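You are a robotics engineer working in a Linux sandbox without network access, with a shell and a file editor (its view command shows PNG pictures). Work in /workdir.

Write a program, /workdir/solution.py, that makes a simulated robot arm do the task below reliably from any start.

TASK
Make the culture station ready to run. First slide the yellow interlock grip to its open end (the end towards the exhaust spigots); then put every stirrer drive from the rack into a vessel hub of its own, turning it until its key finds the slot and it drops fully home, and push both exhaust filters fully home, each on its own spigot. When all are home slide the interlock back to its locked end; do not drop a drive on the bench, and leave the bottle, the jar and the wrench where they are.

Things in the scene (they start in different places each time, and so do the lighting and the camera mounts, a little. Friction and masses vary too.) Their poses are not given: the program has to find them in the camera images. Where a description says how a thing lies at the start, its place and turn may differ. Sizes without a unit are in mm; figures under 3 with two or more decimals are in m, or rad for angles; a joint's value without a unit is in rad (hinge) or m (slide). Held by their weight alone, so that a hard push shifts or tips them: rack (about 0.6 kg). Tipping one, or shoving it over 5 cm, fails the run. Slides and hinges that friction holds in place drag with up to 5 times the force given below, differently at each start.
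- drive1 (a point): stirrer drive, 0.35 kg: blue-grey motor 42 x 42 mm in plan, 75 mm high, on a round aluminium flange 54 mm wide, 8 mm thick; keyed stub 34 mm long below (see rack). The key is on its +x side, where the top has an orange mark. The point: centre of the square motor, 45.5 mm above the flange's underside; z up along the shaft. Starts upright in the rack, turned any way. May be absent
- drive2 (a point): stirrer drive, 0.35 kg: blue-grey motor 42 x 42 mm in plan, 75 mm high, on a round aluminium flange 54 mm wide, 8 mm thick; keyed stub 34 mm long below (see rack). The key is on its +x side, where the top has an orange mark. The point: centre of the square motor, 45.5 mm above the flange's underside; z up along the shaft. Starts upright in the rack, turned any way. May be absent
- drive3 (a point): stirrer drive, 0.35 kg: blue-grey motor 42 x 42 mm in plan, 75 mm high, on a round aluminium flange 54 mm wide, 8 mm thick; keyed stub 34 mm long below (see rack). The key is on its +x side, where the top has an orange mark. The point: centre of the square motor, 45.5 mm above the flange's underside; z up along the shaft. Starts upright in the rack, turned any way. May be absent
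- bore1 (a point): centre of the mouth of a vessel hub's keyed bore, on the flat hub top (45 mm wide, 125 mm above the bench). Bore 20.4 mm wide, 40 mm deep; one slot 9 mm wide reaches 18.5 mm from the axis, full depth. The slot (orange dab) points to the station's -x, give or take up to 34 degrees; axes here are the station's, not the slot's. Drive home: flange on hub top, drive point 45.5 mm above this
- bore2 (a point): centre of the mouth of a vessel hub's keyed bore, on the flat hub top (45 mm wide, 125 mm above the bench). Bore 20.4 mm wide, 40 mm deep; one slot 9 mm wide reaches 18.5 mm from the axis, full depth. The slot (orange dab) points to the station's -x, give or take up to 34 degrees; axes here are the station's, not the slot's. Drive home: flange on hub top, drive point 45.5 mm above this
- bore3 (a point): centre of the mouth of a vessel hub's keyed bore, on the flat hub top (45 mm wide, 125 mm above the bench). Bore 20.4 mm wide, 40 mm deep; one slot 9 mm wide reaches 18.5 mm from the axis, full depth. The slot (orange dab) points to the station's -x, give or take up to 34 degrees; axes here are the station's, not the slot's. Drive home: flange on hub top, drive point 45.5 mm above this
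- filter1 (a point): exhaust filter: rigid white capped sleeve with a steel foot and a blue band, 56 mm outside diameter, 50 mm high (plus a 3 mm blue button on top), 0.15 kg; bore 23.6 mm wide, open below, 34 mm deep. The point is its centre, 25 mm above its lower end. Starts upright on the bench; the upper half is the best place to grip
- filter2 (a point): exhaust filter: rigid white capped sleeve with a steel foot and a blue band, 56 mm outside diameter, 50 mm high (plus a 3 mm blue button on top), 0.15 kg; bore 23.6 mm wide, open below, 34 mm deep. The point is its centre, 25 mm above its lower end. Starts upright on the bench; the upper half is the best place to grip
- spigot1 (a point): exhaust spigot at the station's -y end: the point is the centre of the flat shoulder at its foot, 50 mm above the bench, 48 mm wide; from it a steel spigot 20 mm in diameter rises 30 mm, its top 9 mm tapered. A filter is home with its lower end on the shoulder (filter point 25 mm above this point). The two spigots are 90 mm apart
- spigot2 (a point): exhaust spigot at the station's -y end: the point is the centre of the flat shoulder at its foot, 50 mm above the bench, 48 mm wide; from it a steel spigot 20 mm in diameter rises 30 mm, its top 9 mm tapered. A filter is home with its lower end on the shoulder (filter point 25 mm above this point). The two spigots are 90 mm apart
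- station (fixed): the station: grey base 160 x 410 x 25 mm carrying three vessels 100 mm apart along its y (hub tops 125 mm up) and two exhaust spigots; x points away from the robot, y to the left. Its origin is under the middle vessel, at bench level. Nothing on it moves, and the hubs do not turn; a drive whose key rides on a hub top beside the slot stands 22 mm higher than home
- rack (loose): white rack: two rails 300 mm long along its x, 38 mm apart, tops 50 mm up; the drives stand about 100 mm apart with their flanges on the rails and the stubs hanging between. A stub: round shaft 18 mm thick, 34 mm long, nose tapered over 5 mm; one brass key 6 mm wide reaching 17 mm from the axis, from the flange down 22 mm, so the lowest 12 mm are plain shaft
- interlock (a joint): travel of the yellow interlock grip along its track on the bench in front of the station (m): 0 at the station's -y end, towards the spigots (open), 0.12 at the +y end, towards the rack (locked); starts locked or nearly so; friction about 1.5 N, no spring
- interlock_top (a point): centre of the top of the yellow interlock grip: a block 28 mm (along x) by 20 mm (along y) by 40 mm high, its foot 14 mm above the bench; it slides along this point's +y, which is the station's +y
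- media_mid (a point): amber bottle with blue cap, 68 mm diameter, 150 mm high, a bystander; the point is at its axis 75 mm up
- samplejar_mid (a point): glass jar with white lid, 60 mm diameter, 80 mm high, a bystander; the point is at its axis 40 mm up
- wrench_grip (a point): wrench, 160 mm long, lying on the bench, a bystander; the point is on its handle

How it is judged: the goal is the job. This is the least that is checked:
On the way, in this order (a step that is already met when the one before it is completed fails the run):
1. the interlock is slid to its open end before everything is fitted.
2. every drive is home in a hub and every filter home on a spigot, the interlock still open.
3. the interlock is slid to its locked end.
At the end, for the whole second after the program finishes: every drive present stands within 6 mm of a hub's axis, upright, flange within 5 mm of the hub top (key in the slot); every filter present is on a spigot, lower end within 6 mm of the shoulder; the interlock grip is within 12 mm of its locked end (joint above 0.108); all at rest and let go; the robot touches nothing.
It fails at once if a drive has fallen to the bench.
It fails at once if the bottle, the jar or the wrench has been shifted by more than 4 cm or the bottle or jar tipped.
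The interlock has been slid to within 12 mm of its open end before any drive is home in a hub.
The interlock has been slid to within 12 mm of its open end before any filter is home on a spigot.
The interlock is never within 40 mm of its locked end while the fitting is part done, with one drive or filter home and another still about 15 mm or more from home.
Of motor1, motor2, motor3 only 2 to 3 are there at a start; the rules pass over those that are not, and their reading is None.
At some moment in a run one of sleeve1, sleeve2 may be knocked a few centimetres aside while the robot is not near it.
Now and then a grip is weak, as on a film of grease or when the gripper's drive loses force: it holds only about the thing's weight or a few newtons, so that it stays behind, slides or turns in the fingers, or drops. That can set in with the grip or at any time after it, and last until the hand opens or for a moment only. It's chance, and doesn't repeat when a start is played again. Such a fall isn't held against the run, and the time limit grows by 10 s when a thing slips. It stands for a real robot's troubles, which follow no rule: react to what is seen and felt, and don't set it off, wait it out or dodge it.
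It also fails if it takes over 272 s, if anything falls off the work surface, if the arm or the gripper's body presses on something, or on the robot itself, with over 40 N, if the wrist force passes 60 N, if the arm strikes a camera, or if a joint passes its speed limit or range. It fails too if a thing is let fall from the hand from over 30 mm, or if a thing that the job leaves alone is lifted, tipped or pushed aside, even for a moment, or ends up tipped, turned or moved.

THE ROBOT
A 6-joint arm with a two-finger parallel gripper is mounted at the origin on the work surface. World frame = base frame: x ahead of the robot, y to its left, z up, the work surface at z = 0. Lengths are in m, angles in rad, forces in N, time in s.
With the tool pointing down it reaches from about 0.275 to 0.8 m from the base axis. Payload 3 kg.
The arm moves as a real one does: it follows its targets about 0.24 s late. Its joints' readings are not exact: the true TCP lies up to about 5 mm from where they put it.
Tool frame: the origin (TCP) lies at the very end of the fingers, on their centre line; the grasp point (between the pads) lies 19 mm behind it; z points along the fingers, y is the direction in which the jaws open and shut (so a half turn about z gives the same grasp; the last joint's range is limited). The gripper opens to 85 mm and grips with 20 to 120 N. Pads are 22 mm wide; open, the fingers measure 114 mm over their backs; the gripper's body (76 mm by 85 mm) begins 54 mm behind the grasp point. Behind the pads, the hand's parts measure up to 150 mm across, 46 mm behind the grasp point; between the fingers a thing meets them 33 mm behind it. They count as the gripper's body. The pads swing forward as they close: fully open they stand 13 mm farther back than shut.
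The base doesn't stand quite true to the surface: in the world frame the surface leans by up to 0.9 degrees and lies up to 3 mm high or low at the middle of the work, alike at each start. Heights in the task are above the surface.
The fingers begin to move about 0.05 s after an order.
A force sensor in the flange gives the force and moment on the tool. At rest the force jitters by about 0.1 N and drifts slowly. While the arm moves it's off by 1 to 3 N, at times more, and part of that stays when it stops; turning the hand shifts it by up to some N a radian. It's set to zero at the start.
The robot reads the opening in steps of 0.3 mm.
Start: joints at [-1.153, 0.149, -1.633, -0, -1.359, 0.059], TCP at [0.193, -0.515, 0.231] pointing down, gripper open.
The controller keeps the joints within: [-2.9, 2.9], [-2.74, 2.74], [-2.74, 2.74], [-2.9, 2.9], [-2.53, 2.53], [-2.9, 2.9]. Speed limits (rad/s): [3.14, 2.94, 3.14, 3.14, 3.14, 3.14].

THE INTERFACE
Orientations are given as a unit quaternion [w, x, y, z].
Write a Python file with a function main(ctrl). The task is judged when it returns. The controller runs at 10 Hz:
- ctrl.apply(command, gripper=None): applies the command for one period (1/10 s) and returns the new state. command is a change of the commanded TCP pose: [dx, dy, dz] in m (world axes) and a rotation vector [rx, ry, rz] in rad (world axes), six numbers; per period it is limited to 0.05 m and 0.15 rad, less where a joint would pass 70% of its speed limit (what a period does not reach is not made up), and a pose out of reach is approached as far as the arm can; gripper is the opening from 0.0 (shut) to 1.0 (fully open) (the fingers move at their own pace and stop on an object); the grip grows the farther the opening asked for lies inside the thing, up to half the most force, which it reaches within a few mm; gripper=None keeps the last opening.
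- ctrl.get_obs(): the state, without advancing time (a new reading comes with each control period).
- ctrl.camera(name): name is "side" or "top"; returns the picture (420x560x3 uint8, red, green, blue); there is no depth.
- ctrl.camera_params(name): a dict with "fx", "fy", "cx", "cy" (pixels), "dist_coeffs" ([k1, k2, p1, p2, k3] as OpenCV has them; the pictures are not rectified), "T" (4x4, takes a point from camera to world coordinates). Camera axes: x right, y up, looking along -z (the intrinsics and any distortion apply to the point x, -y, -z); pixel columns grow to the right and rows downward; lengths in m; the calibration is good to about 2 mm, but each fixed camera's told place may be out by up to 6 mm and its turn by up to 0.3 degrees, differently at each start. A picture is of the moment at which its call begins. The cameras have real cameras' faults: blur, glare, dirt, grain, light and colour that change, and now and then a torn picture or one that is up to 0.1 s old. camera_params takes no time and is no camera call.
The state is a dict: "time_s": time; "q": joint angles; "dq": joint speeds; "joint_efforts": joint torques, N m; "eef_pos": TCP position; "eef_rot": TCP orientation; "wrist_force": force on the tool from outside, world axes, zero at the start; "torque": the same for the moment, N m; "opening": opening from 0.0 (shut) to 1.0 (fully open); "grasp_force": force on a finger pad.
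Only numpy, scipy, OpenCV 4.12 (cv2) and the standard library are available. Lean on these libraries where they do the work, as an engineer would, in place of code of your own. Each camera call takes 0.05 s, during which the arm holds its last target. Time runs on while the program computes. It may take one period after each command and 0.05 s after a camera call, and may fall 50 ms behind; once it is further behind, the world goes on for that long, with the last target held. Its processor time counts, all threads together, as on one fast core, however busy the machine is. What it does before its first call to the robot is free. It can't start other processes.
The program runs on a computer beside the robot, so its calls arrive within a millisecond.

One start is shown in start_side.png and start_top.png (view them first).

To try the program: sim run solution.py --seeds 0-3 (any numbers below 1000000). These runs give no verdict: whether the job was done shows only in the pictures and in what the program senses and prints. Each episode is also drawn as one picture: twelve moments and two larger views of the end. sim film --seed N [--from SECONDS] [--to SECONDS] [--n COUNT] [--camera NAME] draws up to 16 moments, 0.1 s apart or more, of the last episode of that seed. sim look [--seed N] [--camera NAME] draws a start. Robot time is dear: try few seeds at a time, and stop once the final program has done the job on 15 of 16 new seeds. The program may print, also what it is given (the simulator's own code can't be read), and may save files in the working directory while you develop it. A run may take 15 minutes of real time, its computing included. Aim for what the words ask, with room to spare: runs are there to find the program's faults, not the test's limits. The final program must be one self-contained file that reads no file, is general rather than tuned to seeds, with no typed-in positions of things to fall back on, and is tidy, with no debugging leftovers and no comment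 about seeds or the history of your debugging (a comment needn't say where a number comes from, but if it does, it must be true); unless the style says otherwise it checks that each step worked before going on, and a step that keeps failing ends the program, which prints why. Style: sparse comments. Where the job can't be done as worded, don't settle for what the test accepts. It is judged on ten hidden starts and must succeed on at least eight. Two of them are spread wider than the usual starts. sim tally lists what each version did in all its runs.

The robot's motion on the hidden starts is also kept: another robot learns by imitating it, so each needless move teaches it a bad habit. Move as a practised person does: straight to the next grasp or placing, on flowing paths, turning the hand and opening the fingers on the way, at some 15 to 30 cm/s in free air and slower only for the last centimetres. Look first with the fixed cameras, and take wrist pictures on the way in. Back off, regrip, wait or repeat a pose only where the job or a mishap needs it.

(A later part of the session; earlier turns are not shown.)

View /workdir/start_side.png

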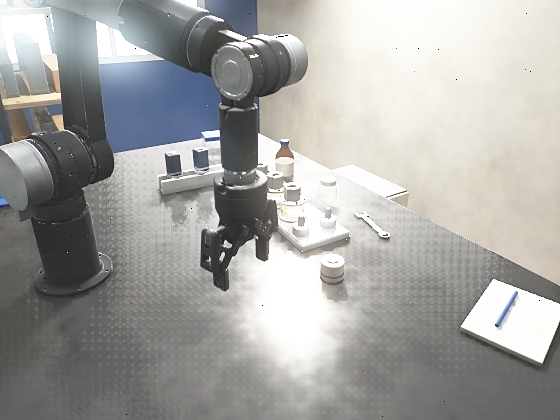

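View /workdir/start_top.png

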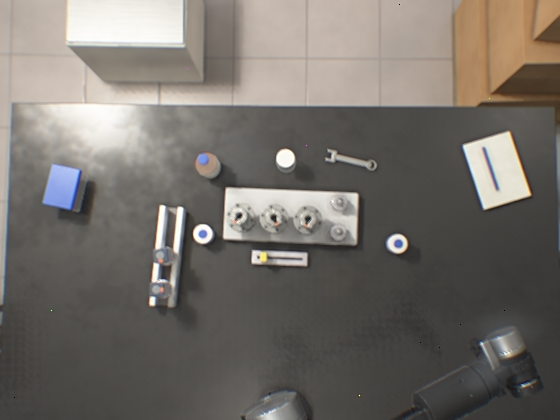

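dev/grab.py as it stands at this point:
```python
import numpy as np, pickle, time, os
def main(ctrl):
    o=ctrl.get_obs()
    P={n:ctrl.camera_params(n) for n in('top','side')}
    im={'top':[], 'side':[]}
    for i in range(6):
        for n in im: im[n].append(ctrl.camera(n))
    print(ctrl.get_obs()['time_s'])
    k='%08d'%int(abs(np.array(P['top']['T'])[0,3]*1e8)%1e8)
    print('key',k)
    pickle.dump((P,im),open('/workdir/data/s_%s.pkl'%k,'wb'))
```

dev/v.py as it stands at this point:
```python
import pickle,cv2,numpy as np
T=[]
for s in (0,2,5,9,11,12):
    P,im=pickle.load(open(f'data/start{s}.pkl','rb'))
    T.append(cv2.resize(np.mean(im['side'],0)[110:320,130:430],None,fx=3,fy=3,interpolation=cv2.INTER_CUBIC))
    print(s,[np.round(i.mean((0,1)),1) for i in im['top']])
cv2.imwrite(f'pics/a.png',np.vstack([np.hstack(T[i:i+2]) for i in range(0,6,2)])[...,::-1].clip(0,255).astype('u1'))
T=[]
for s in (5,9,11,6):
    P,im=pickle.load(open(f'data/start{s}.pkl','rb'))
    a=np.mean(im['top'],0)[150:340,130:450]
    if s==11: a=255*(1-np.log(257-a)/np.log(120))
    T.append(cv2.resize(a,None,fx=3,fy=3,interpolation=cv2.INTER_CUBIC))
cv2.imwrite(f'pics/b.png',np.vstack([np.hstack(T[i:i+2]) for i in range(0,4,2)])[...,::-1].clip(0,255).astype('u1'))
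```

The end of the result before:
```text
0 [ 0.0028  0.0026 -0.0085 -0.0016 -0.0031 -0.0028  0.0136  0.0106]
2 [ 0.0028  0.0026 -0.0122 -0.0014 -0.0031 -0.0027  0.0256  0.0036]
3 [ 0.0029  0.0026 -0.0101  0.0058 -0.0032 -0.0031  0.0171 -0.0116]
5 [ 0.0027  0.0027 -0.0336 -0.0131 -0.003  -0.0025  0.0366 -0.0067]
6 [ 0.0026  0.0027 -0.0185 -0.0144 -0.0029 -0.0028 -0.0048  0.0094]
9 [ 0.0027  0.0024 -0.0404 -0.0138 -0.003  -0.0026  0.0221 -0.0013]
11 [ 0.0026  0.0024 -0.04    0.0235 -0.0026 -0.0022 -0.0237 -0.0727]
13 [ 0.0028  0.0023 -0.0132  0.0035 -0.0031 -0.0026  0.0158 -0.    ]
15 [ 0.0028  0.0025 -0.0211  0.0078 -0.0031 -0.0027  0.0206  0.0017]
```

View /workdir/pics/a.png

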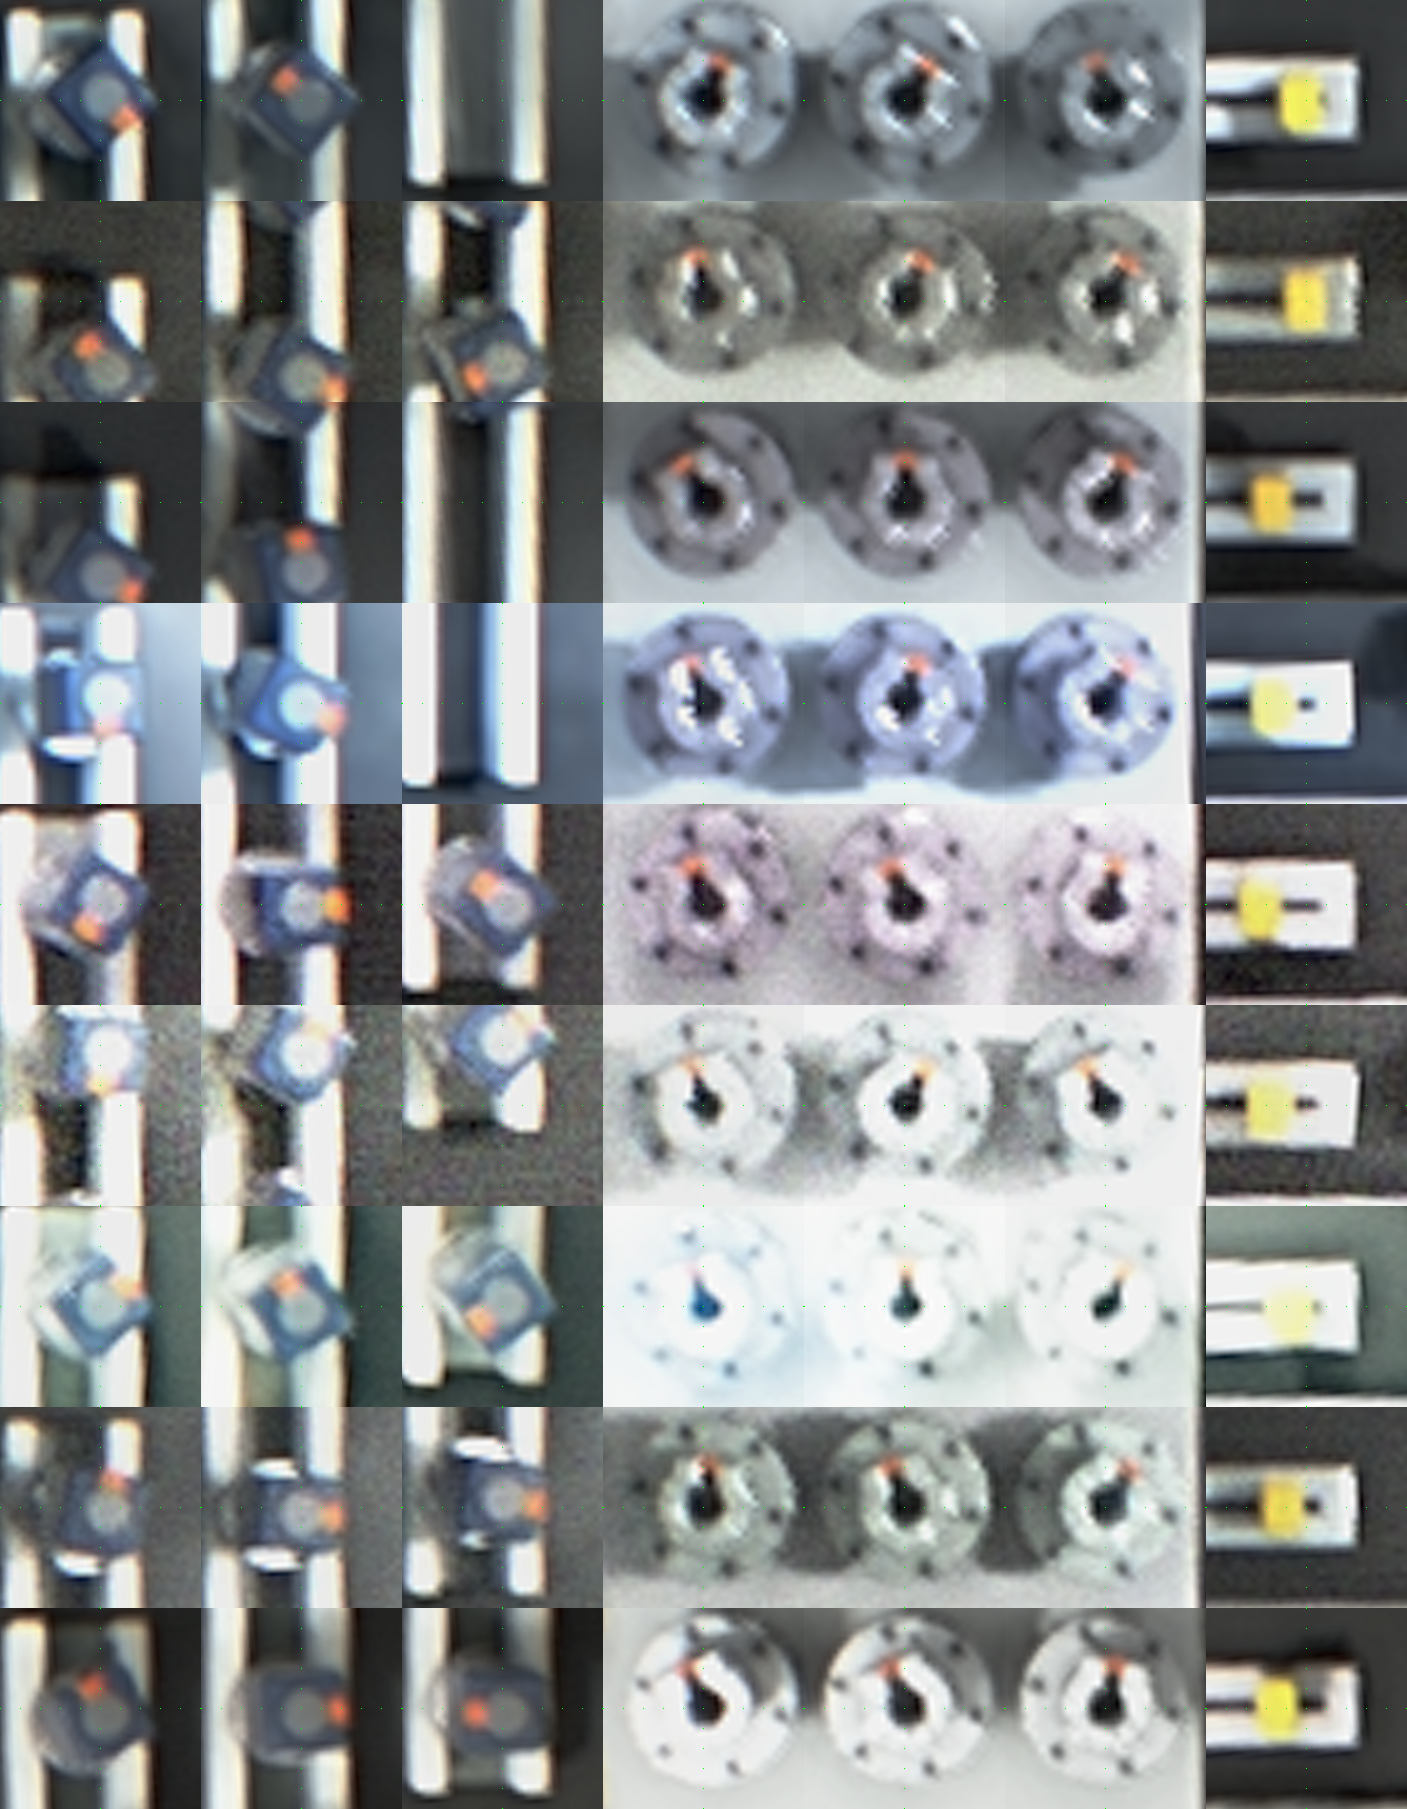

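```bash
cd /workdir; cat > dev/p1.py <<'E'
"""Fits the stirrer drives and exhaust filters to the culture station.

The top camera finds the parts; touch corrects its offset from the arm and guides each fit.
Poses are (x, y, yaw) or (x, y, z, yaw) in the bench frame, whose z is height above the bench.
"""
import cv2
import numpy as np
from scipy.ndimage import maximum_filter
from scipy.spatial.transform import Rotation
from scipy.special import expit

cv2.setNumThreads(1)

# Installation: the bench plane as probed with the fingertips, and the top lens's colour fringing.
BENCH_TILT = Rotation.from_rotvec([-0.0114, -0.002, 0.0]).as_matrix()
BENCH_ORIGIN = np.array([0.0, 0.0, -0.0012])
COLOUR_SCALE = (1.0028, 1.0, 0.997)

# Station layout, from the centre of its base.
BASE_HALF, BASE_TOP = (0.080, 0.205), 0.025
HUBS, HUB_TOP = [(-0.015, -0.05), (-0.015, 0.05), (-0.015, 0.15)], 0.125
SPIGOTS, SHOULDER = [(0.045, -0.145), (-0.045, -0.145)], 0.050
TRACK_X, TRACK_OPEN, TRACK_LOCKED = -0.130, -0.030, 0.090
SLIDER_TOP, SLIDER_WIDTH = 0.054, 0.020
RACK_TOP, DRIVE_HEIGHT, FILTER_HEIGHT = 0.050, 0.083, 0.050


class Failure(Exception):
    """A step that cannot be completed."""


def rot(angle):
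    c, s = np.cos(angle), np.sin(angle)
    return np.array([[c, -s], [s, c]])


def wrap(angle):
    return (angle + np.pi) % (2 * np.pi) - np.pi


def place(pose, local):
    return pose[:2] + rot(pose[2]) @ local


def grid(half_x, half_y, step):
    axes = [step * np.arange(-round(h / step), round(h / step) + 1) for h in (half_x, half_y)]
    return np.stack(np.meshgrid(*axes, indexing="ij"), -1)


# ---------------------------------------------------------------- vision

def disc(p, radius):
    return radius - np.linalg.norm(p, axis=-1)


def box(p, half_x, half_y, x=0.0):
    return np.minimum(half_x - abs(p[..., 0] - x), half_y - abs(p[..., 1]))


def soft(depth):
    return expit(depth / 0.0013)


def cue(channel, region, look, half=(0.04, 0.04), step=0.002):
    """Sample points of a flat pattern, and the normalised values expected in one channel."""
    points = grid(*half, step).reshape(-1, 2)
    points = points[region(points)]
    values = look(points) - look(points).mean()
    return channel, points, values / np.linalg.norm(values)


def drive_mark(p):
    return box(p, 0.0055, 0.0055, 0.015)


def filter_top(p):
    return soft(disc(p, 0.028)) - 0.7 * soft(disc(p, 0.011))


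BASE_LOOK = [cue("grey", lambda p: abs(box(p, *BASE_HALF)) < 0.007,
                 lambda p: soft(box(p, *BASE_HALF)), (0.09, 0.215), 0.003)]
DRIVE_LOOK = [cue("grey", lambda p: (box(p, 0.0165, 0.0165) > 0) & (drive_mark(p) < -0.003),
                  lambda p: soft(disc(p, 0.0115))),
              cue("orange", lambda p: (box(p, 0.019, 0.019) > 0) | (drive_mark(p) > -0.005),
                  lambda p: soft(drive_mark(p)))]
HUB_LOOK = [cue("grey", lambda p: disc(p, 0.019) > 0,
                lambda p: -soft(np.maximum(disc(p, 0.0102), box(p, 0.009, 0.0045, 0.009)))),
            cue("orange", lambda p: box(p, 0.011, 0.015, 0.02) > 0,
                lambda p: soft(box(p, 0.003, 0.005, 0.0205)))]
FILTER_LOOK = [cue("grey", lambda p: disc(p, 0.021) > 0, filter_top),
               cue("blue", lambda p: disc(p, 0.021) > 0, lambda p: soft(disc(p, 0.011)))]
SLIDER_LOOK = [cue("blue", lambda p: box(p, 0.021, 0.021) > 0,
                   lambda p: -soft(box(p, 0.014, 0.010)))]


class View:
    """An average of top pictures that can be sampled at points of the bench frame."""

    def __init__(self, params, frames):
        self.params = params
        pose = np.asarray(params["T"])
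        self.axes = BENCH_TILT.T @ pose[:3, :3]
        self.eye = BENCH_TILT.T @ (pose[:3, 3] - BENCH_ORIGIN)
        image = np.mean(frames, axis=0, dtype=np.float32)
        h, w = image.shape[:2]
        r, g, b = (cv2.warpAffine(plane, cv2.getRotationMatrix2D((w / 2, h / 2), 0, 1 / scale),
                                  (w, h), flags=cv2.INTER_CUBIC, borderMode=cv2.BORDER_REPLICATE)
                   for plane, scale in zip(cv2.split(image), COLOUR_SCALE))
        planes = {"grey": (r + g + b) / 3, "orange": r - (g + b) / 2, "blue": b - (r + g) / 2}
        self.planes = {name: cv2.GaussianBlur(p, (0, 0), 0.6) for name, p in planes.items()}

    def sample(self, channel, xy, z):
        p = self.params
        cam = (xy - self.eye[:2]) @ self.axes[:2] + (z - self.eye[2]) * self.axes[2]
        x, y = -cam[..., 0] / cam[..., 2], cam[..., 1] / cam[..., 2]
        k1, k2, p1, p2, k3 = p["dist_coeffs"]
        r2 = x * x + y * y
        gain = 1 + r2 * (k1 + r2 * (k2 + r2 * k3)) + 2 * (p1 * y + p2 * x)
        u = p["fx"] * (x * gain + p2 * r2) + p["cx"]
        v = p["fy"] * (y * gain + p1 * r2) + p["cy"]
        return cv2.remap(self.planes[channel], u.astype(np.float32), v.astype(np.float32),
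                         cv2.INTER_CUBIC, borderMode=cv2.BORDER_REPLICATE)

    def scores(self, look, poses, z):
        """Mean correlation of a pattern's cues with the picture, at each pose."""
        turns = rot(poses[:, 2]).T
        total = 0.0
        for channel, points, expected in look:
            seen = self.sample(channel, points @ turns + poses[:, None, :2], z)
            seen -= seen.mean(axis=1, keepdims=True)
            total = total + seen @ expected / (np.linalg.norm(seen, axis=1) + 0.3)
        return total / len(look)

    def fit(self, look, guesses, z, steps):
        """Climbs from the best guess; a zero step holds that coordinate. Returns (pose, score)."""
        guesses = np.array(guesses, float)
        pose = guesses[self.scores(look, guesses, z).argmax()]
        moves = np.vstack([np.zeros(3), np.diag(steps), -np.diag(steps)])
        scale = 1.0
        for _ in range(40):
            scores = self.scores(look, pose + scale * moves, z)
            pose = pose + scale * moves[scores.argmax()]
            if scores.max() <= scores[0] + 1e-6:
                scale /= 2
                if scale < 0.05:
                    break
        return pose, scores.max()


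def work_area(step):
    return grid(0.36, 0.66, step) + (0.5, 0.0)


def peaks(response, xy, count):
    tops = response == maximum_filter(response, 7)
    return xy[tops][np.argsort(-response[tops])[:count]]


def find_station(view):
    step = 0.006
    xy = work_area(step)
    slopes = np.gradient(cv2.GaussianBlur(view.sample("grey", xy, BASE_TOP), (0, 0), 1.0))
    strength = np.hypot(*slopes)
    slopes = [s / (strength + 4 * np.median(strength) + 1e-3) for s in slopes]
    window = grid(0.21, 0.23, step)
    found = []
    for yaw in np.radians(np.arange(-42, 43, 3)):
        edges = np.gradient(expit(box(window @ rot(yaw), *BASE_HALF) / 0.003).astype(np.float32))
        match = sum(cv2.matchTemplate(np.pad(s, [(n // 2,) for n in e.shape]), e, cv2.TM_CCORR)
                    for s, e in zip(slopes, edges))
        found.append((match.max(), *xy.reshape(-1, 2)[match.argmax()], yaw))
    pose, score = view.fit(BASE_LOOK, [max(found)[1:]], BASE_TOP, (0.002, 0.002, 0.01))
    if score < 0.4:
        raise Failure("the station is not to be seen")
    return pose


def find_hub(view, station, local):
    """The bore's centre and its slot's direction, and how well they match."""
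    guesses = [(*place(station, local), station[2] + np.pi + turn)
               for turn in np.linspace(-0.7, 0.7, 15)]
    return view.fit(HUB_LOOK, guesses, HUB_TOP, (0.001, 0.001, 0.05))


def find_slider(view, station):
    """The interlock grip's place along the station's y, and how well it matches."""
    along = np.arange(TRACK_OPEN - 0.01, TRACK_LOCKED + 0.01, 0.0005)
    poses = np.array([(*place(station, (TRACK_X, y)), station[2]) for y in along])
    scores = view.scores(SLIDER_LOOK, poses, SLIDER_TOP - 0.01)
    return along[scores.argmax()], scores.max()


def distinct(fits, least):
    kept = []
    for pose, score in sorted(fits, key=lambda fit: -fit[1]):
        if score > least and all(np.linalg.norm((pose - k)[:2]) > 0.04 for k in kept):
            kept.append(pose)
    return kept


def find_drives(view, xy, foot=RACK_TOP, count=14):
    """Poses of the upright drives in a 3 mm grid of points, best first; yaw is the key's."""
    z = foot + DRIVE_HEIGHT + 0.001
    orange = view.sample("orange", xy, z)
    spots = cv2.GaussianBlur(orange, (0, 0), 1.2) - cv2.GaussianBlur(orange, (0, 0), 3.0)
    turns = np.linspace(-np.pi, np.pi, 24, endpoint=False)
    fits = [view.fit(DRIVE_LOOK, [(*(mark - rot(t) @ (0.015, 0)), t) for t in turns], z,
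                     (0.001, 0.001, 0.06)) for mark in peaks(spots, xy, count)]
    return distinct(fits, 0.72)


def find_filters(view, xy, foot=0.0, count=6):
    """Poses of the upright filters in a 3 mm grid of points, best first."""
    z = foot + FILTER_HEIGHT + 0.002
    pattern = filter_top(grid(0.033, 0.033, 0.003)).astype(np.float32)
    grey = np.pad(view.sample("grey", xy, z), len(pattern) // 2, mode="edge")
    match = cv2.matchTemplate(grey - grey.mean(), pattern, cv2.TM_CCOEFF_NORMED)
    count = min(count, np.sum((match == maximum_filter(match, 7)) & (match > 0.55)))
    fits = [view.fit(FILTER_LOOK, [(*centre, 0)], z, (0.002, 0.002, 0))
            for centre in peaks(match, xy, count)]
    return distinct(fits, 0.75)
E
cat > dev/t1.py <<'E'
from p1 import *
import p1,pickle,time
np.set_printoptions(suppress=True,precision=2,linewidth=200)
d0=p1.distinct
def dd(f,l): print('    sc',np.sort([x[1] for x in f])[::-1][:6]);return d0(f,l)
p1.distinct=dd
H=[]
for s in range(16):
    p,im=pickle.load(open(f'data/start{s}.pkl','rb'));t=time.time();v=View(p['top'],im['top']);t1=time.time()
    st=find_station(v);t2=time.time();hs=[find_hub(v,st,h) for h in HUBS]
    e=np.array([rot(-st[2])@(h[0][:2]-place(st,l)) for h,l in zip(hs,HUBS)])*1e3;H.append(e)
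    hp=[(lambda a:(lambda b:b/b.std())(cv2.GaussianBlur(a,(0,0),1.5)-cv2.GaussianBlur(a,(0,0),3)))(f.mean(2)) for f in im['top']]
    print(s,v.scores(BASE_LOOK,st[None],.025),e.ravel(),np.array([h[1] for h in hs]),np.array([np.degrees(wrap(h[0][2]-st[2]-np.pi)) for h in hs]),np.array(find_slider(v,st))*(1e3,1),'tear',(hp-np.median(hp,0)).std((1,2)))
    D=find_drives(v,work_area(.003));F=find_filters(v,work_area(.003))
    D=np.array(sorted(D,key=lambda d:d[0]))
    print('    ',len(D),len(F),np.linalg.norm(np.diff(D[:,:2],axis=0),axis=1)*1e3,len(D)==3 and (D[1]-(D[0]+D[2])/2)[:2]*1e3,'t',np.diff([t,t1,t2,time.time()]))
print(np.mean(H,0),np.std(H,0))
E
python3 dev/t1.py
```

```text
0 [0.96] [ 0.94 -1.16  0.79 -1.55  0.66 -0.94] [0.94 0.94 0.93] [-20.05 -31.87  18.62] [84.5   0.94] tear [0.01 0.01 0.01 0.01 0.01 0.01]
    sc [0.9  0.89 0.74 0.7  0.67 0.66]
    sc [ 0.98  0.98  0.37  0.33 -0.08 -0.11]
     3 2 [101.57 251.65] [  3.07 111.61] t [0.03 0.11 0.46]
1 [0.96] [ 2.28 -1.15  1.88 -1.49  1.58 -2.65] [0.93 0.93 0.91] [-2.51  3.04 -7.7 ] [66.5   0.87] tear [0.02 0.03 0.02 0.08 0.02 0.02]
    sc [0.92 0.91 0.67 0.65 0.63 0.54]
    sc [0.99 0.95 0.44 0.4  0.35 0.04]
     2 2 [102.83] False t [0.03 0.08 0.41]
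2 [0.97] [-1.04  0.42 -0.58 -0.55 -0.88 -1.51] [0.91 0.93 0.93] [ 12.53 -21.49 -31.15] [87.    0.97] tear [0.2  0.18 0.18 0.17 0.18 0.19]
    sc [0.9  0.9  0.9  0.72 0.72 0.68]
    sc [0.99 0.97 0.27 0.24 0.23 0.04]
     5 2 [103.73 432.26 108.01 319.69] False t [0.02 0.09 0.37]
3 [0.92] [-2.   -0.28 -1.63 -0.6  -1.44 -0.23] [0.94 0.94 0.94] [ 33.48   2.86 -21.13] [70.5   0.95] tear [0.05 0.05 0.06 0.08 0.04 0.05]
    sc [0.94 0.94 0.77 0.74 0.68 0.61]
    sc [0.97 0.95 0.63 0.37 0.34 0.33]
     4 2 [ 96.23 271.45 106.17] False t [0.03 0.1  0.43]
4 [0.95] [ 2.38  1.35  1.73  0.92  0.82 -0.68] [0.92 0.93 0.94] [ -8.59  -2.15 -24.35] [89.5   0.92] tear [0.02 0.09 0.05 0.18 0.03 0.02]
    sc [0.91 0.9  0.86 0.75 0.68 0.67]
    sc [ 0.98  0.98  0.19  0.06  0.   -0.01]
     4 2 [ 94.3   98.62 208.9 ] False t [0.02 0.11 0.42]
5 [0.95] [ 1.25  0.12  0.7  -1.53  0.5  -2.6 ] [0.87 0.9  0.87] [ 22.92 -16.11 -32.95] [71.5   0.89] tear [0.01 0.01 0.01 0.01 0.01 0.12]
    sc [0.77 0.76 0.67 0.66 0.58 0.55]
    sc [ 0.99  0.99  0.42  0.19  0.17 -0.1 ]
     2 2 [104.76] False t [0.02 0.1  0.43]
6 [0.96] [ 1.8   0.66  1.99  0.29  2.03 -1.46] [0.92 0.92 0.89] [ 20.05  23.99 -15.04] [65.5   0.82] tear [0.28 0.26 0.34 0.25 0.27 0.24]
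    sc [0.91 0.9  0.87 0.7  0.66 0.65]
    sc [0.99 0.99 0.38 0.37 0.22 0.02]
     3 2 [102.65  98.56] [2.03 0.6 ] t [0.02 0.09 0.47]
7 [0.93] [-1.88 -0.04 -2.17 -0.37 -2.57 -1.14] [0.94 0.95 0.95] [  6.09 -12.71  21.84] [88.5   0.96] tear [0.05 0.08 0.01 0.01 0.01 0.01]
    sc [0.95 0.94 0.73 0.73 0.71 0.68]
    sc [0.97 0.95 0.57 0.29 0.22 0.1 ]
     4 2 [466.42 194.44 226.65] False t [0.03 0.1  0.47]
8 [0.94] [ 0.52  1.47  0.05  0.87 -0.04  0.5 ] [0.92 0.94 0.94] [ -4.3  -17.19 -10.03] [72.5   0.96] tear [0.05 0.05 0.06 0.06 0.06 0.05]
    sc [0.97 0.95 0.95 0.76 0.75 0.73]
    sc [ 0.95  0.93  0.44  0.29  0.29 -0.06]
     6 2 [100.27 204.85  97.87 102.26 402.56] False t [0.02 0.09 0.43]
9 [0.92] [ 0.37 -0.14  2.39 -2.13  0.43 -1.34] [0.81 0.84 0.83] [ 20.05 -26.5   27.22] [68.5   0.88] tear [0.3  0.32 0.44 0.3  0.31 0.3 ]
    sc [0.75 0.66 0.64 0.6  0.6  0.5 ]
    sc [ 0.99  0.98  0.27  0.26  0.14 -0.18]
     1 2 [] False t [0.02 0.09 0.41]
10 [0.96] [ 1.99  0.15  2.12 -1.47  1.65 -1.88] [0.92 0.92 0.92] [ 31.51 -10.03  21.49] [66.    0.84] tear [0.13 0.06 0.06 0.1  0.17 0.07]
    sc [0.9  0.88 0.86 0.71 0.66 0.64]
    sc [ 0.99  0.99  0.4   0.33  0.15 -0.02]
     3 2 [ 96.   102.67] [-3.31  0.42] t [0.02 0.1  0.39]
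11 [0.8] [0.25 4.04 2.1  3.02 0.85 1.71] [0.64 0.83 0.83] [ 28.65   0.9  -28.65] [86.    0.72] tear [0.27 0.33 0.44 0.58 0.31 0.27]
    sc [0.92 0.89 0.81 0.65 0.49 0.48]
    sc [ 0.95  0.92  0.28  0.15 -0.01 -0.04]
     3 2 [103.22  95.84] [ 3.76 -0.62] t [0.02 0.09 0.42]
12 [0.96] [-1.27  0.29 -1.   -0.07 -1.54 -0.42] [0.9  0.91 0.92] [ -2.51   3.22 -29.9 ] [79.    0.94] tear [0.05 0.05 0.05 0.05 0.05 0.05]
    sc [0.95 0.94 0.77 0.69 0.68 0.61]
    sc [0.99 0.98 0.25 0.22 0.16 0.02]
     3 2 [249.34 191.29] [  72.58 -186.41] t [0.02 0.09 0.45]
13 [0.98] [-0.21 -0.82 -0.97 -0.67 -0.51 -1.03] [0.93 0.94 0.95] [ -5.01  22.92 -31.51] [76.    0.96] tear [0.18 0.19 0.22 0.19 0.19 0.18]
    sc [0.93 0.9  0.89 0.71 0.68 0.68]
    sc [0.98 0.96 0.55 0.4  0.25 0.17]
     3 2 [101.84  92.7 ] [ 4.41 -2.57] t [0.03 0.1  0.4 ]
14 [0.89] [-2.14  1.54 -2.14  1.6  -1.99  0.15] [0.94 0.95 0.94] [  1.61 -28.29  12.53] [72.    0.93] tear [0.11 0.11 0.11 0.12 0.11 0.09]
    sc [0.95 0.95 0.94 0.75 0.73 0.7 ]
    sc [0.99 0.98 0.45 0.41 0.34 0.29]
     5 2 [ 93.72 262.23 251.95 445.65] False t [0.02 0.09 0.41]
15 [0.89] [-1.73  1.73 -1.62  1.23 -1.9   0.83] [0.88 0.92 0.93] [ 29.36  25.07 -10.92] [76.5   0.93] tear [0.09 0.06 0.09 0.07 0.06 0.06]
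    sc [0.94 0.94 0.93 0.75 0.73 0.68]
    sc [ 0.98  0.98  0.27  0.14  0.09 -0.09]
     5 2 [ 99.35 349.2  332.45 196.26] False t [0.03 0.11 0.45]
[[ 0.09  0.51]
 [ 0.23 -0.16]
 [-0.15 -0.79]] [[1.56 1.27]
 [1.63 1.36]
 [1.39 1.15]]
```

```bash
cd /workdir; sed -i 's/range(6)/range(10)/' dev/grab.py; sim run dev/grab.py --seeds 16-47 | grep -E "^seed.*ran|key" | paste - - | awk '{print $2,$NF}' | tr -d : > keys; while read s k; do mv data/s_$k.pkl data/start$s.pkl; done < keys; rm keys
cat > dev/v.py <<'E'
from p1 import *
import pickle
T=[];M=[]
for s in range(16,48):
    P,im=pickle.load(open(f'data/start{s}.pkl','rb'))
    t=np.mean(im['top'],0)[120:340,110:450].astype('u1').copy();cv2.putText(t,str(s),(5,20),0,.7,(255,0,0),2);T.append(t)
    v=View(P['top'],im['top']);v.planes.update({i:np.mean(im['top'],0,dtype='f4')[...,i].copy() for i in range(3)})
    for d in find_drives(v,work_area(.003)):
        if v.scores(DRIVE_LOOK,d[None],.134)>.86:M.append([v.sample(c,grid(.04,.04,.00025)@rot(d[2]).T+d[:2],.134) for c in('grey','orange','blue')])
M=np.mean(M,0);M=[(m-m.min())/np.ptp(m)*255 for m in M]
for m in M:m[::40,::3]=m[::3,::40]=255
B=np.zeros((321,1360,3));B[:,:963]=np.hstack(M)[...,None]
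cv2.imwrite(f'pics/a.png',np.vstack([np.hstack(T[i:i+4]) for i in range(0,32,4)]+[B])[...,::-1].astype('u1'))
E
python3 dev/v.py
```

View /workdir/pics/a.png

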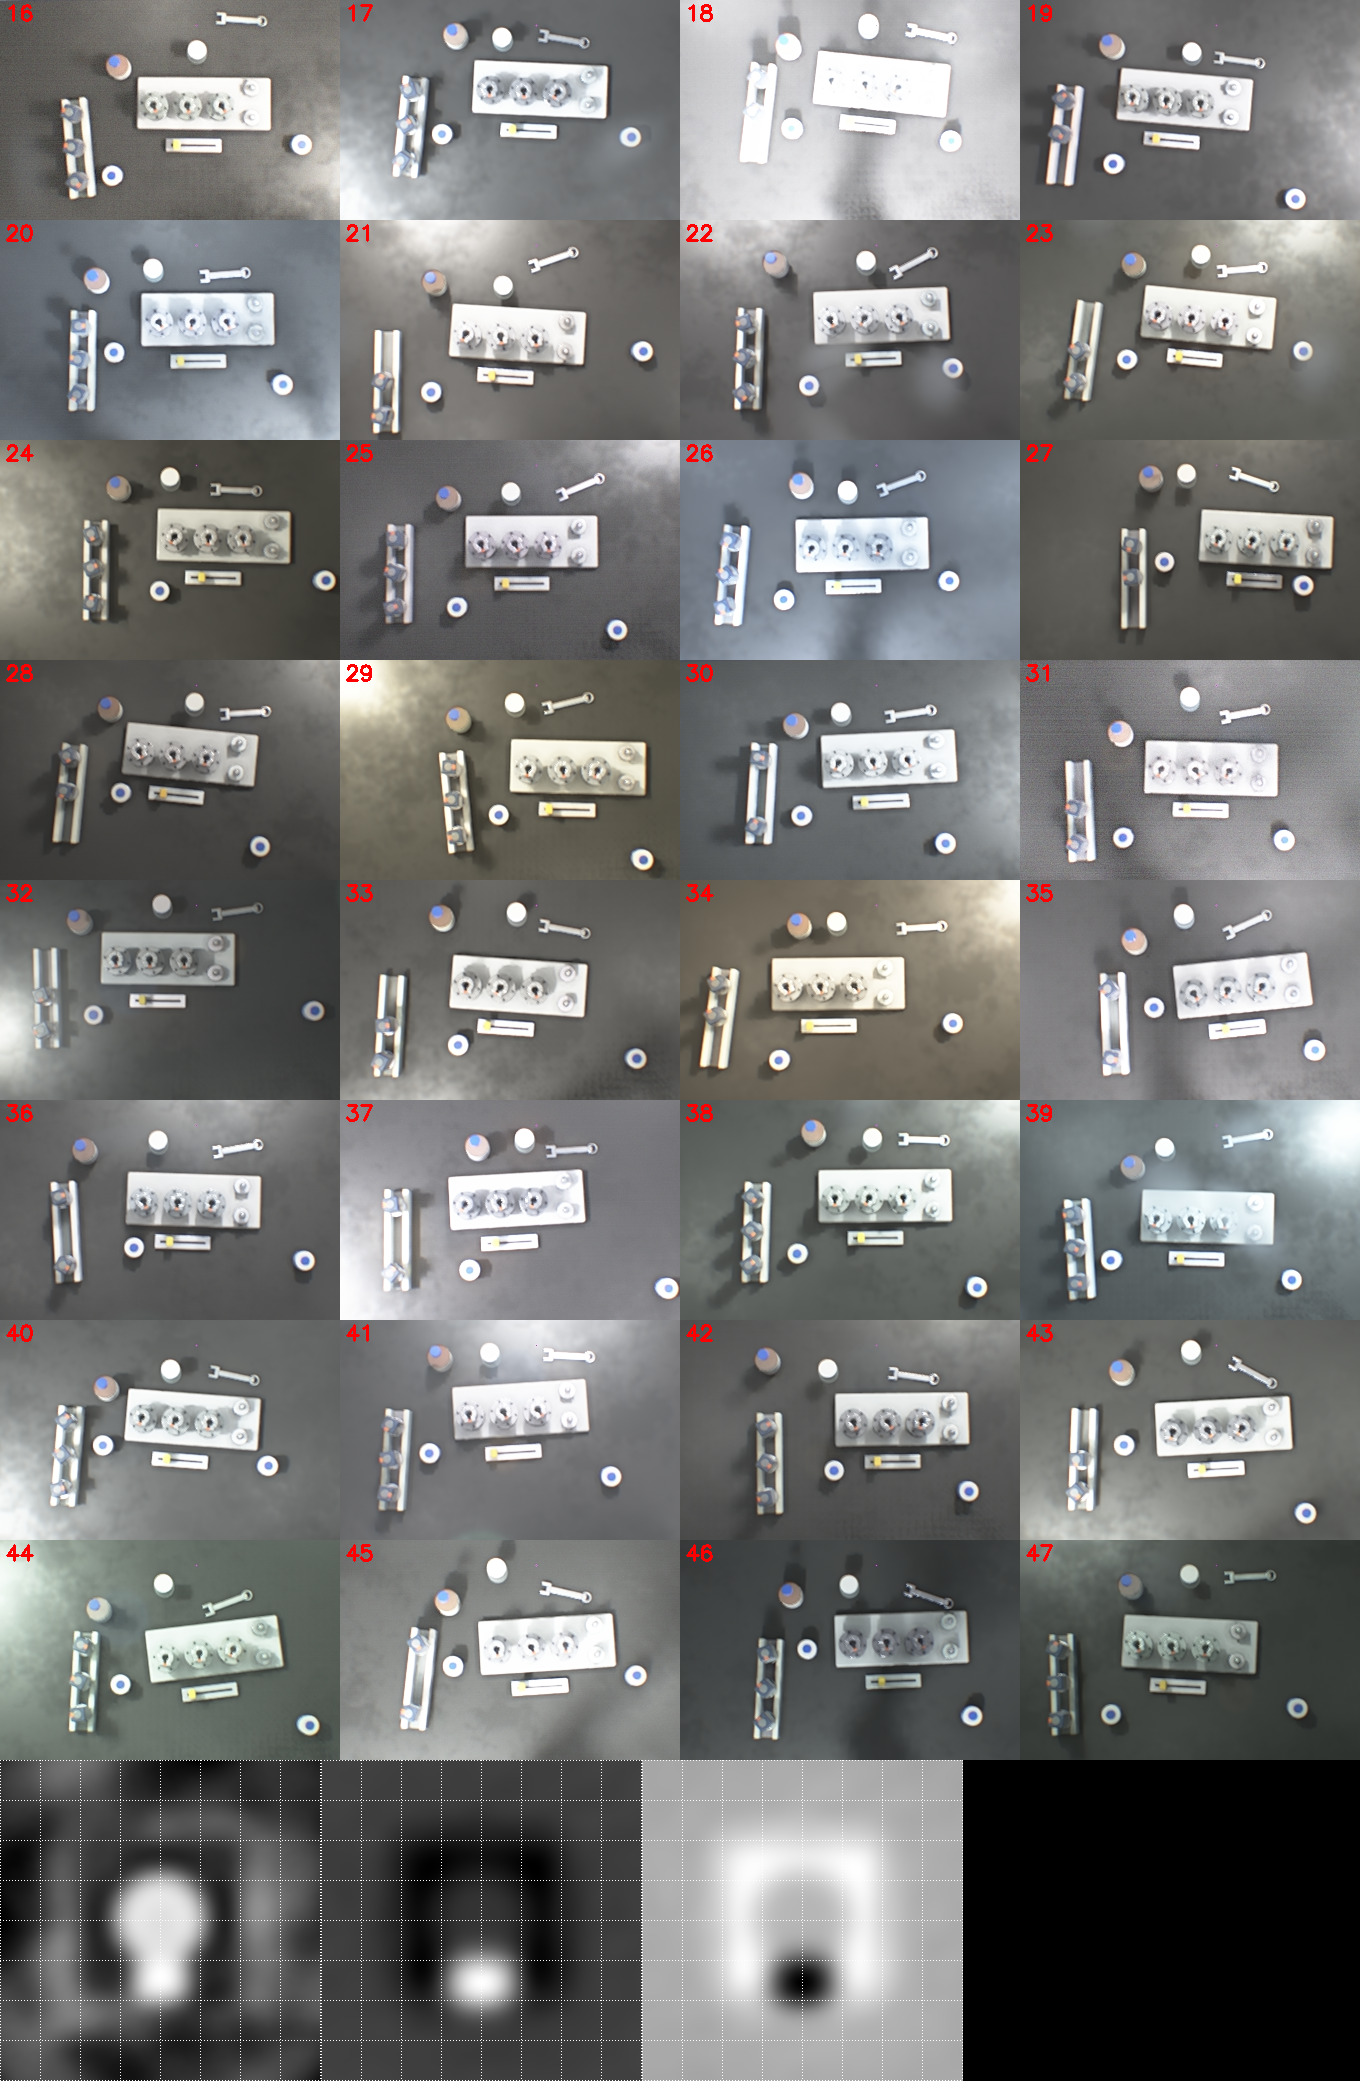

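```bash
cd /workdir; python3 - <<'E'
s=open('dev/p1.py').read()
a=s.index('def find_station');b=s.index('def distinct')
s=s[:a]+'''def find_outline(view, name, shape, z):
    """Pose of a bright flat shape, given by its depth function, from the run of its edges."""
    step = 0.006
    xy = work_area(step)
    slopes = np.gradient(cv2.GaussianBlur(view.sample("grey", xy, z), (0, 0), 0.9))
    strength = np.hypot(*slopes)
    window = grid(0.21, 0.23, step)
    border = [(n // 2,) for n in window.shape[:2]]
    slopes = [np.pad(s / (strength + 4 * np.median(strength) + 1e-3), border) for s in slopes]
    found = []
    for yaw in np.radians(np.arange(-42, 43, 3)):
        edges = np.gradient(expit(shape(window @ rot(yaw)) / 0.003).astype(np.float32))
        match = sum(cv2.matchTemplate(s, e, cv2.TM_CCORR) for s, e in zip(slopes, edges))
        found.append((match.max(), *xy.reshape(-1, 2)[match.argmax()], yaw))
    look = [cue("grey", lambda p: abs(shape(p)) < 0.007, lambda p: soft(shape(p)),
                (0.16, 0.215), 0.003)]
    pose, score = view.fit(look, [max(found)[1:]], z, (0.002, 0.002, 0.01))
    if score < 0.25:
        raise Failure(f"the {name} is not to be seen")
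    return pose


def find_station(view):
    """The station's pose and its slots' directions; the bores fix the place, unlike shadowed edges."""
    base = find_outline(view, "station", lambda p: box(p, *BASE_HALF), BASE_TOP)
    turns = base[2] + np.pi + np.linspace(-0.7, 0.7, 15)
    fits = [view.fit(HUB_LOOK, [(*place(base, hub), t) for t in turns], HUB_TOP,
                     (0.001, 0.001, 0.05)) for hub in HUBS]
    shifts = [pose[:2] - place(base, hub) for (pose, _), hub in zip(fits, HUBS)]
    base[:2] += np.average(shifts, axis=0, weights=[(1.1 - score) ** -2 for _, score in fits])
    return base, [pose[2] for pose, _ in fits]


def find_slider(view, station):
    """The interlock grip's place along the locked half of its track, and how well it matches."""
    along = np.arange(TRACK_LOCKED - 0.05, TRACK_LOCKED + 0.004, 0.0005)
    poses = np.array([(*place(station, (TRACK_X, y)), station[2]) for y in along])
    scores = view.scores(SLIDER_LOOK, poses, SLIDER_TOP - 0.01)
    return along[scores.argmax()], scores.max()


'''+s[b:]
s=s.replace('''BASE_LOOK = [cue("grey", lambda p: abs(box(p, *BASE_HALF)) < 0.007,
                 lambda p: soft(box(p, *BASE_HALF)), (0.09, 0.215), 0.003)]
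''','')
s=s.replace('''def drive_mark(p):
    return box(p, 0.0055, 0.0055, 0.015)
''','''def rails(p):
    return box(abs(p) - (0, 0.028), 0.15, 0.009)


def drive_mark(p):
    return box(p, 0.005, 0.006, 0.0155)


def drive_hue(p):
    return np.maximum(soft(drive_mark(p)), 0.3 * soft(np.maximum(disc(p, 0.0115),
                                                                 -box(p, 0.021, 0.021))))
''')
s=s.replace("lambda p: soft(drive_mark(p)))]","drive_hue)]").replace("(box(p, 0.019, 0.019) > 0) | (drive_mark(p) > -0.005),\n                  ","box(p, 0.025, 0.025) > 0, ")
a=s.index('def find_drives');b=s.index('def find_filters')
s=s[:a]+'''def find_drives(view, area, half, foot):
    """Poses of the upright drives centred in a rectangle, best first; yaw is the key's."""
    z = foot + DRIVE_HEIGHT + 0.001
    xy = grid(half[0] + 0.02, half[1] + 0.02, 0.003) @ rot(area[2]).T + area[:2]
    orange = view.sample("orange", xy, z)
    spots = cv2.GaussianBlur(orange, (0, 0), 1.2) - cv2.GaussianBlur(orange, (0, 0), 3.0)
    turns = np.linspace(-np.pi, np.pi, 24, endpoint=False)
    fits = [view.fit(DRIVE_LOOK, [(*(mark - rot(t) @ (0.0155, 0)), t) for t in turns], z,
                     (0.001, 0.001, 0.06)) for mark in peaks(spots, xy, 8)]
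    return distinct([(pose, score) for pose, score in fits
                     if box((pose - area)[:2] @ rot(area[2]), *half) > 0], 0.62)


'''+s[b:]
s=s.replace('''SLIDER_LOOK =''','''CAP_LOOK = [cue("blue", lambda p: disc(p, 0.026) > 0, lambda p: soft(disc(p, 0.015)))]
SLIDER_LOOK =''')
s+='''

def find_bottle(view, others):
    """Whatever looks like the bottle's cap and is not one of the other things."""
    xy = work_area(0.006)
    blue = view.sample("blue", xy, BOTTLE_HEIGHT)
    spots = cv2.GaussianBlur(blue, (0, 0), 1.5) - cv2.GaussianBlur(blue, (0, 0), 3.0)
    return distinct([view.fit(CAP_LOOK, [(*spot, 0)], BOTTLE_HEIGHT, (0.003, 0.003, 0))
                     for spot in peaks(spots, xy, 8)
                     if all(np.linalg.norm(spot - other[:2]) > 0.05 for other in others)], 0.8)
'''
s=s.replace("RACK_TOP, DRIVE_HEIGHT, FILTER_HEIGHT = 0.050, 0.083, 0.050","RACK_TOP, DRIVE_HEIGHT, FILTER_HEIGHT, BOTTLE_HEIGHT = 0.050, 0.083, 0.050, 0.150")
open('dev/p1.py','w').write(s)
E
cat > dev/t1.py <<'E'
import sys;sys.path.insert(0,'.')
import importlib,pickle,time
p1=importlib.import_module(sys.argv[1]);globals().update({k:v for k,v in vars(p1).items() if k[0]!='_'})
np.set_printoptions(suppress=True,precision=2,linewidth=200)
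d0=p1.distinct;S=[]
def dd(f,l):
    k=d0(f,-1);S.append(np.array([sc for p,sc in sorted(f,key=lambda x:-x[1]) if any(p is q for q in k)])[:4]);return d0(f,l)
p1.distinct=dd
for s in range(48):
    p,im=pickle.load(open(f'data/start{s}.pkl','rb'));t=time.time();v=View(p['top'],im['top']);S.clear()
    st,sl=find_station(v);r=find_outline(v,'rack',rails,.05)
    D=find_drives(v,r,(.17,.01),.05);F=find_filters(v,work_area(.003));B=find_bottle(v,D+F)
    print(s,len(D),len(F),len(B),S[0],S[1][:3],S[2][:2],'sl %.3f %.2f'%find_slider(v,st),np.round([(d-r)[:2]@rot(r[2])*1e3 for d in sorted(D,key=lambda d:d[0])],1).T.ravel(),'%.2f'%(time.time()-t))
E
python3 dev/t1.py p1
```

```text
0 2 2 1 [0.86 0.84] [0.98 0.98 0.37] [0.97 0.51] sl 0.086 0.96 [-101.8   -0.1    0.1    0.8] 0.46
1 2 2 1 [0.89 0.87 0.48] [0.99 0.95 0.44] [0.95 0.51] sl 0.068 0.93 [-100.4    2.4    0.7    0.3] 0.45
2 3 2 1 [0.88 0.86 0.85] [0.99 0.97 0.27] [0.97 0.58] sl 0.088 0.97 [-101.1    2.7   96.4    1.3   -0.7   -1.8] 0.34
3 2 2 1 [0.91 0.9  0.45] [0.97 0.95 0.63] [0.97 0.51] sl 0.071 0.96 [-97.2  -1.1  -0.1   0.9] 0.39
4 3 2 1 [0.91 0.9  0.86] [0.98 0.98 0.19] [0.97 0.51] sl 0.089 0.95 [-93.7   0.8  99.3   3.3   3.8   3.4] 0.42
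5 2 2 1 [0.78 0.77 0.56 0.54] [0.99 0.99 0.42] [0.93 0.57] sl 0.073 0.91 [-101.     3.6    3.1   -1.2] 0.41
6 3 2 1 [0.91 0.89 0.87] [0.99 0.99 0.38] [0.94 0.51] sl 0.066 0.89 [-100.3    2.3  101.    -0.1    0.8    1.4] 0.39
7 2 2 1 [0.91 0.9 ] [0.97 0.95 0.57] [0.97 0.51] sl 0.089 0.96 [-104.    99.1    0.4   -0.1] 0.43
8 3 2 1 [0.92 0.92 0.9 ] [0.95 0.93 0.44] [0.98 0.52] sl 0.072 0.96 [-102.1   -1.6  100.5    0.3    0.6    1.2] 0.46
9 2 2 1 [0.8  0.76 0.45] [0.99 0.98 0.27] [0.92 0.56] sl 0.070 0.90 [-95.1  98.1   3.4  -2. ] 0.42
10 3 2 1 [0.91 0.88 0.87] [0.99 0.99 0.4 ] [0.95 0.51] sl 0.067 0.90 [-95.6   0.4 102.9  -1.6  -1.3  -0.8] 0.42
11 3 2 1 [0.91 0.89 0.81] [0.95 0.92 0.28] [0.91 0.59] sl 0.084 0.78 [-100.2    3.    98.8    1.5    1.     2.3] 0.46
12 2 2 1 [0.91 0.9 ] [0.99 0.98 0.25] [0.96 0.51] sl 0.079 0.95 [-97.   96.7   4.9   4.6] 0.43
13 3 2 1 [0.9  0.87 0.86] [0.98 0.96 0.55] [0.97 0.6 ] sl 0.077 0.95 [-97.8   3.9  97.    2.3  -0.9  -0. ] 0.43
14 3 2 1 [0.91 0.9  0.89] [0.99 0.98 0.45] [0.96 0.53] sl 0.071 0.96 [-97.8  -4.3  96.    3.5   1.    4.5] 0.41
15 3 2 1 [0.91 0.9  0.9 ] [0.98 0.98 0.27] [0.97 0.5 ] sl 0.076 0.95 [-97.6   1.7 101.9   1.4   1.6   0.3] 0.45
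16 3 2 1 [0.92 0.9  0.9 ] [0.99 0.98 0.23] [0.97 0.5 ] sl 0.084 0.96 [-100.6   -0.2  100.8    3.1    4.8    2. ] 0.43
17 3 2 1 [0.88 0.86 0.85 0.43] [0.99 0.94 0.36] [0.96 0.54] sl 0.078 0.92 [-98.1   5.  104.5   0.2  -1.   -0. ] 0.41
18 2 2 1 [0.75 0.75] [0.92 0.92 0.29] [0.9  0.53] sl 0.083 0.79 [  1.4 104.2   2.3   2.2] 0.46
19 2 2 1 [0.92 0.91] [0.99 0.98 0.4 ] [0.97 0.5 ] sl 0.078 0.95 [  0.6 100.9   3.1   3.4] 0.43
20 3 2 1 [0.92 0.9  0.88] [0.99 0.98 0.5 ] [0.95 0.51] sl 0.085 0.96 [-99.2   1.3  96.7   2.8   2.6   0.7] 0.40
21 2 2 1 [0.91 0.87 0.38] [0.97 0.97 0.35] [0.94 0.49] sl 0.070 0.94 [-100.4   -1.5    0.9    1.5] 0.42
22 3 2 1 [0.9  0.88 0.83 0.36] [0.96 0.91 0.44] [0.93 0.54] sl 0.075 0.96 [-103.5   -1.5   98.7   -1.8    2.     0.8] 0.46
23 2 2 1 [0.91 0.89] [0.97 0.92 0.21] [0.97 0.51] sl 0.079 0.95 [-99.4  -4.8   2.    3.2] 0.40
24 3 2 1 [0.9  0.9  0.89] [0.96 0.95 0.57] [0.97 0.63] sl 0.065 0.96 [-99.7   2.   98.8   1.1  -0.    1.5] 0.46
25 3 2 1 [0.92 0.92 0.9 ] [0.96 0.95 0.5 ] [0.98 0.52] sl 0.080 0.96 [-103.2    0.7   98.1    3.5    3.2    0.4] 0.39
26 3 2 1 [0.91 0.89 0.88] [0.99 0.99 0.46] [0.96 0.51] sl 0.081 0.86 [-93.8  -0.4  99.8   3.9   3.7   2.2] 0.44
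27 2 2 1 [0.92 0.92] [0.96 0.95 0.59] [0.98 0.5 ] sl 0.083 0.96 [ 0.5 95.  -0.1  0.6] 0.44
28 2 2 1 [0.9  0.9  0.55 0.5 ] [0.94 0.93 0.47] [0.97 0.51] sl 0.070 0.96 [  1.4 103.4   2.2   3.7] 0.43
29 3 2 1 [0.91 0.9  0.89] [0.98 0.96 0.45] [0.97 0.52] sl 0.085 0.96 [-101.7    2.9   97.2    0.4    0.6   -0.9] 0.43
30 2 2 1 [0.93 0.91] [0.99 0.98 0.4 ] [0.97 0.5 ] sl 0.082 0.95 [-98.5  98.1   1.    1.6] 0.43
31 2 2 1 [0.9  0.87] [0.98 0.98 0.36] [0.98 0.53] sl 0.073 0.91 [-98.4   4.9   2.7   1.9] 0.38
32 1 2 1 [0.73 0.57 0.53 0.44] [0.93 0.91 0.44] [0.97 0.53] sl 0.076 0.96 [2.1 2.4] 0.44
33 2 2 1 [0.86 0.84 0.33 0.32] [0.99 0.94 0.32] [0.97 0.5 ] sl 0.085 0.92 [-103.4    0.1    2.6   -1.2] 0.41
34 2 2 1 [0.87 0.87 0.47] [0.99 0.98 0.23] [0.96 0.51] sl 0.089 0.94 [ 1.2 95.1  0.9  3.7] 0.40
35 2 2 1 [0.9 0.9] [0.99 0.97 0.41] [0.96 0.53] sl 0.066 0.89 [-100.9   98.4    1.3    1.3] 0.39
36 2 2 1 [0.91 0.89] [0.97 0.96 0.4 ] [0.98 0.51] sl 0.070 0.96 [-98.8  96.1  -1.4   1.1] 0.42
37 2 2 1 [0.86 0.71] [0.99 0.99 0.36] [0.95 0.56] sl 0.070 0.92 [-96.4  97.   -1.3   0.6] 0.42
38 3 2 1 [0.91 0.91 0.89] [0.97 0.96 0.35] [0.97 0.51] sl 0.076 0.96 [-99.5  -0.1  97.3   3.    1.4   2.4] 0.43
39 3 2 1 [0.91 0.9  0.86] [0.98 0.98 0.37] [0.98 0.51] sl 0.080 0.95 [-102.2    1.4   97.7    1.7    3.5    4. ] 0.41
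40 3 2 1 [0.89 0.85 0.82] [0.99 0.99 0.53] [0.97 0.54] sl 0.069 0.93 [-98.3   1.2  99.5  -0.2  -0.6  -1. ] 0.42
41 3 2 1 [0.92 0.92 0.9 ] [0.98 0.97 0.49] [0.95 0.51] sl 0.089 0.95 [-99.7  -1.5  96.2   1.    2.5   2.8] 0.39
42 3 2 1 [0.91 0.91 0.89] [0.95 0.95 0.41] [0.97 0.52] sl 0.079 0.97 [-102.2   -3.3  100.5    4.2    1.5    3.2] 0.45
43 2 2 1 [0.9  0.88] [0.99 0.96 0.37] [0.95 0.52] sl 0.072 0.91 [-96.3  -2.6   0.9  -0.3] 0.43
44 3 2 1 [0.89 0.88 0.88] [0.98 0.96 0.64] [0.97 0.58] sl 0.084 0.96 [-97.6  -2.2 101.3  -1.2   1.9  -1.9] 0.40
45 2 2 1 [0.9  0.83 0.42] [0.99 0.98 0.3 ] [0.95 0.51] sl 0.083 0.86 [-100.8   98.4    1.9    1.8] 0.45
46 3 2 1 [0.91 0.9  0.89] [0.96 0.95 0.46] [0.98 0.51] sl 0.066 0.95 [-95.6   1.  102.9  -1.4   1.    1.7] 0.47
47 3 2 1 [0.9  0.9  0.89] [0.94 0.94 0.5 ] [0.98 0.52] sl 0.073 0.96 [-105.1    2.1  100.5    1.6    3.     0.6] 0.42
```

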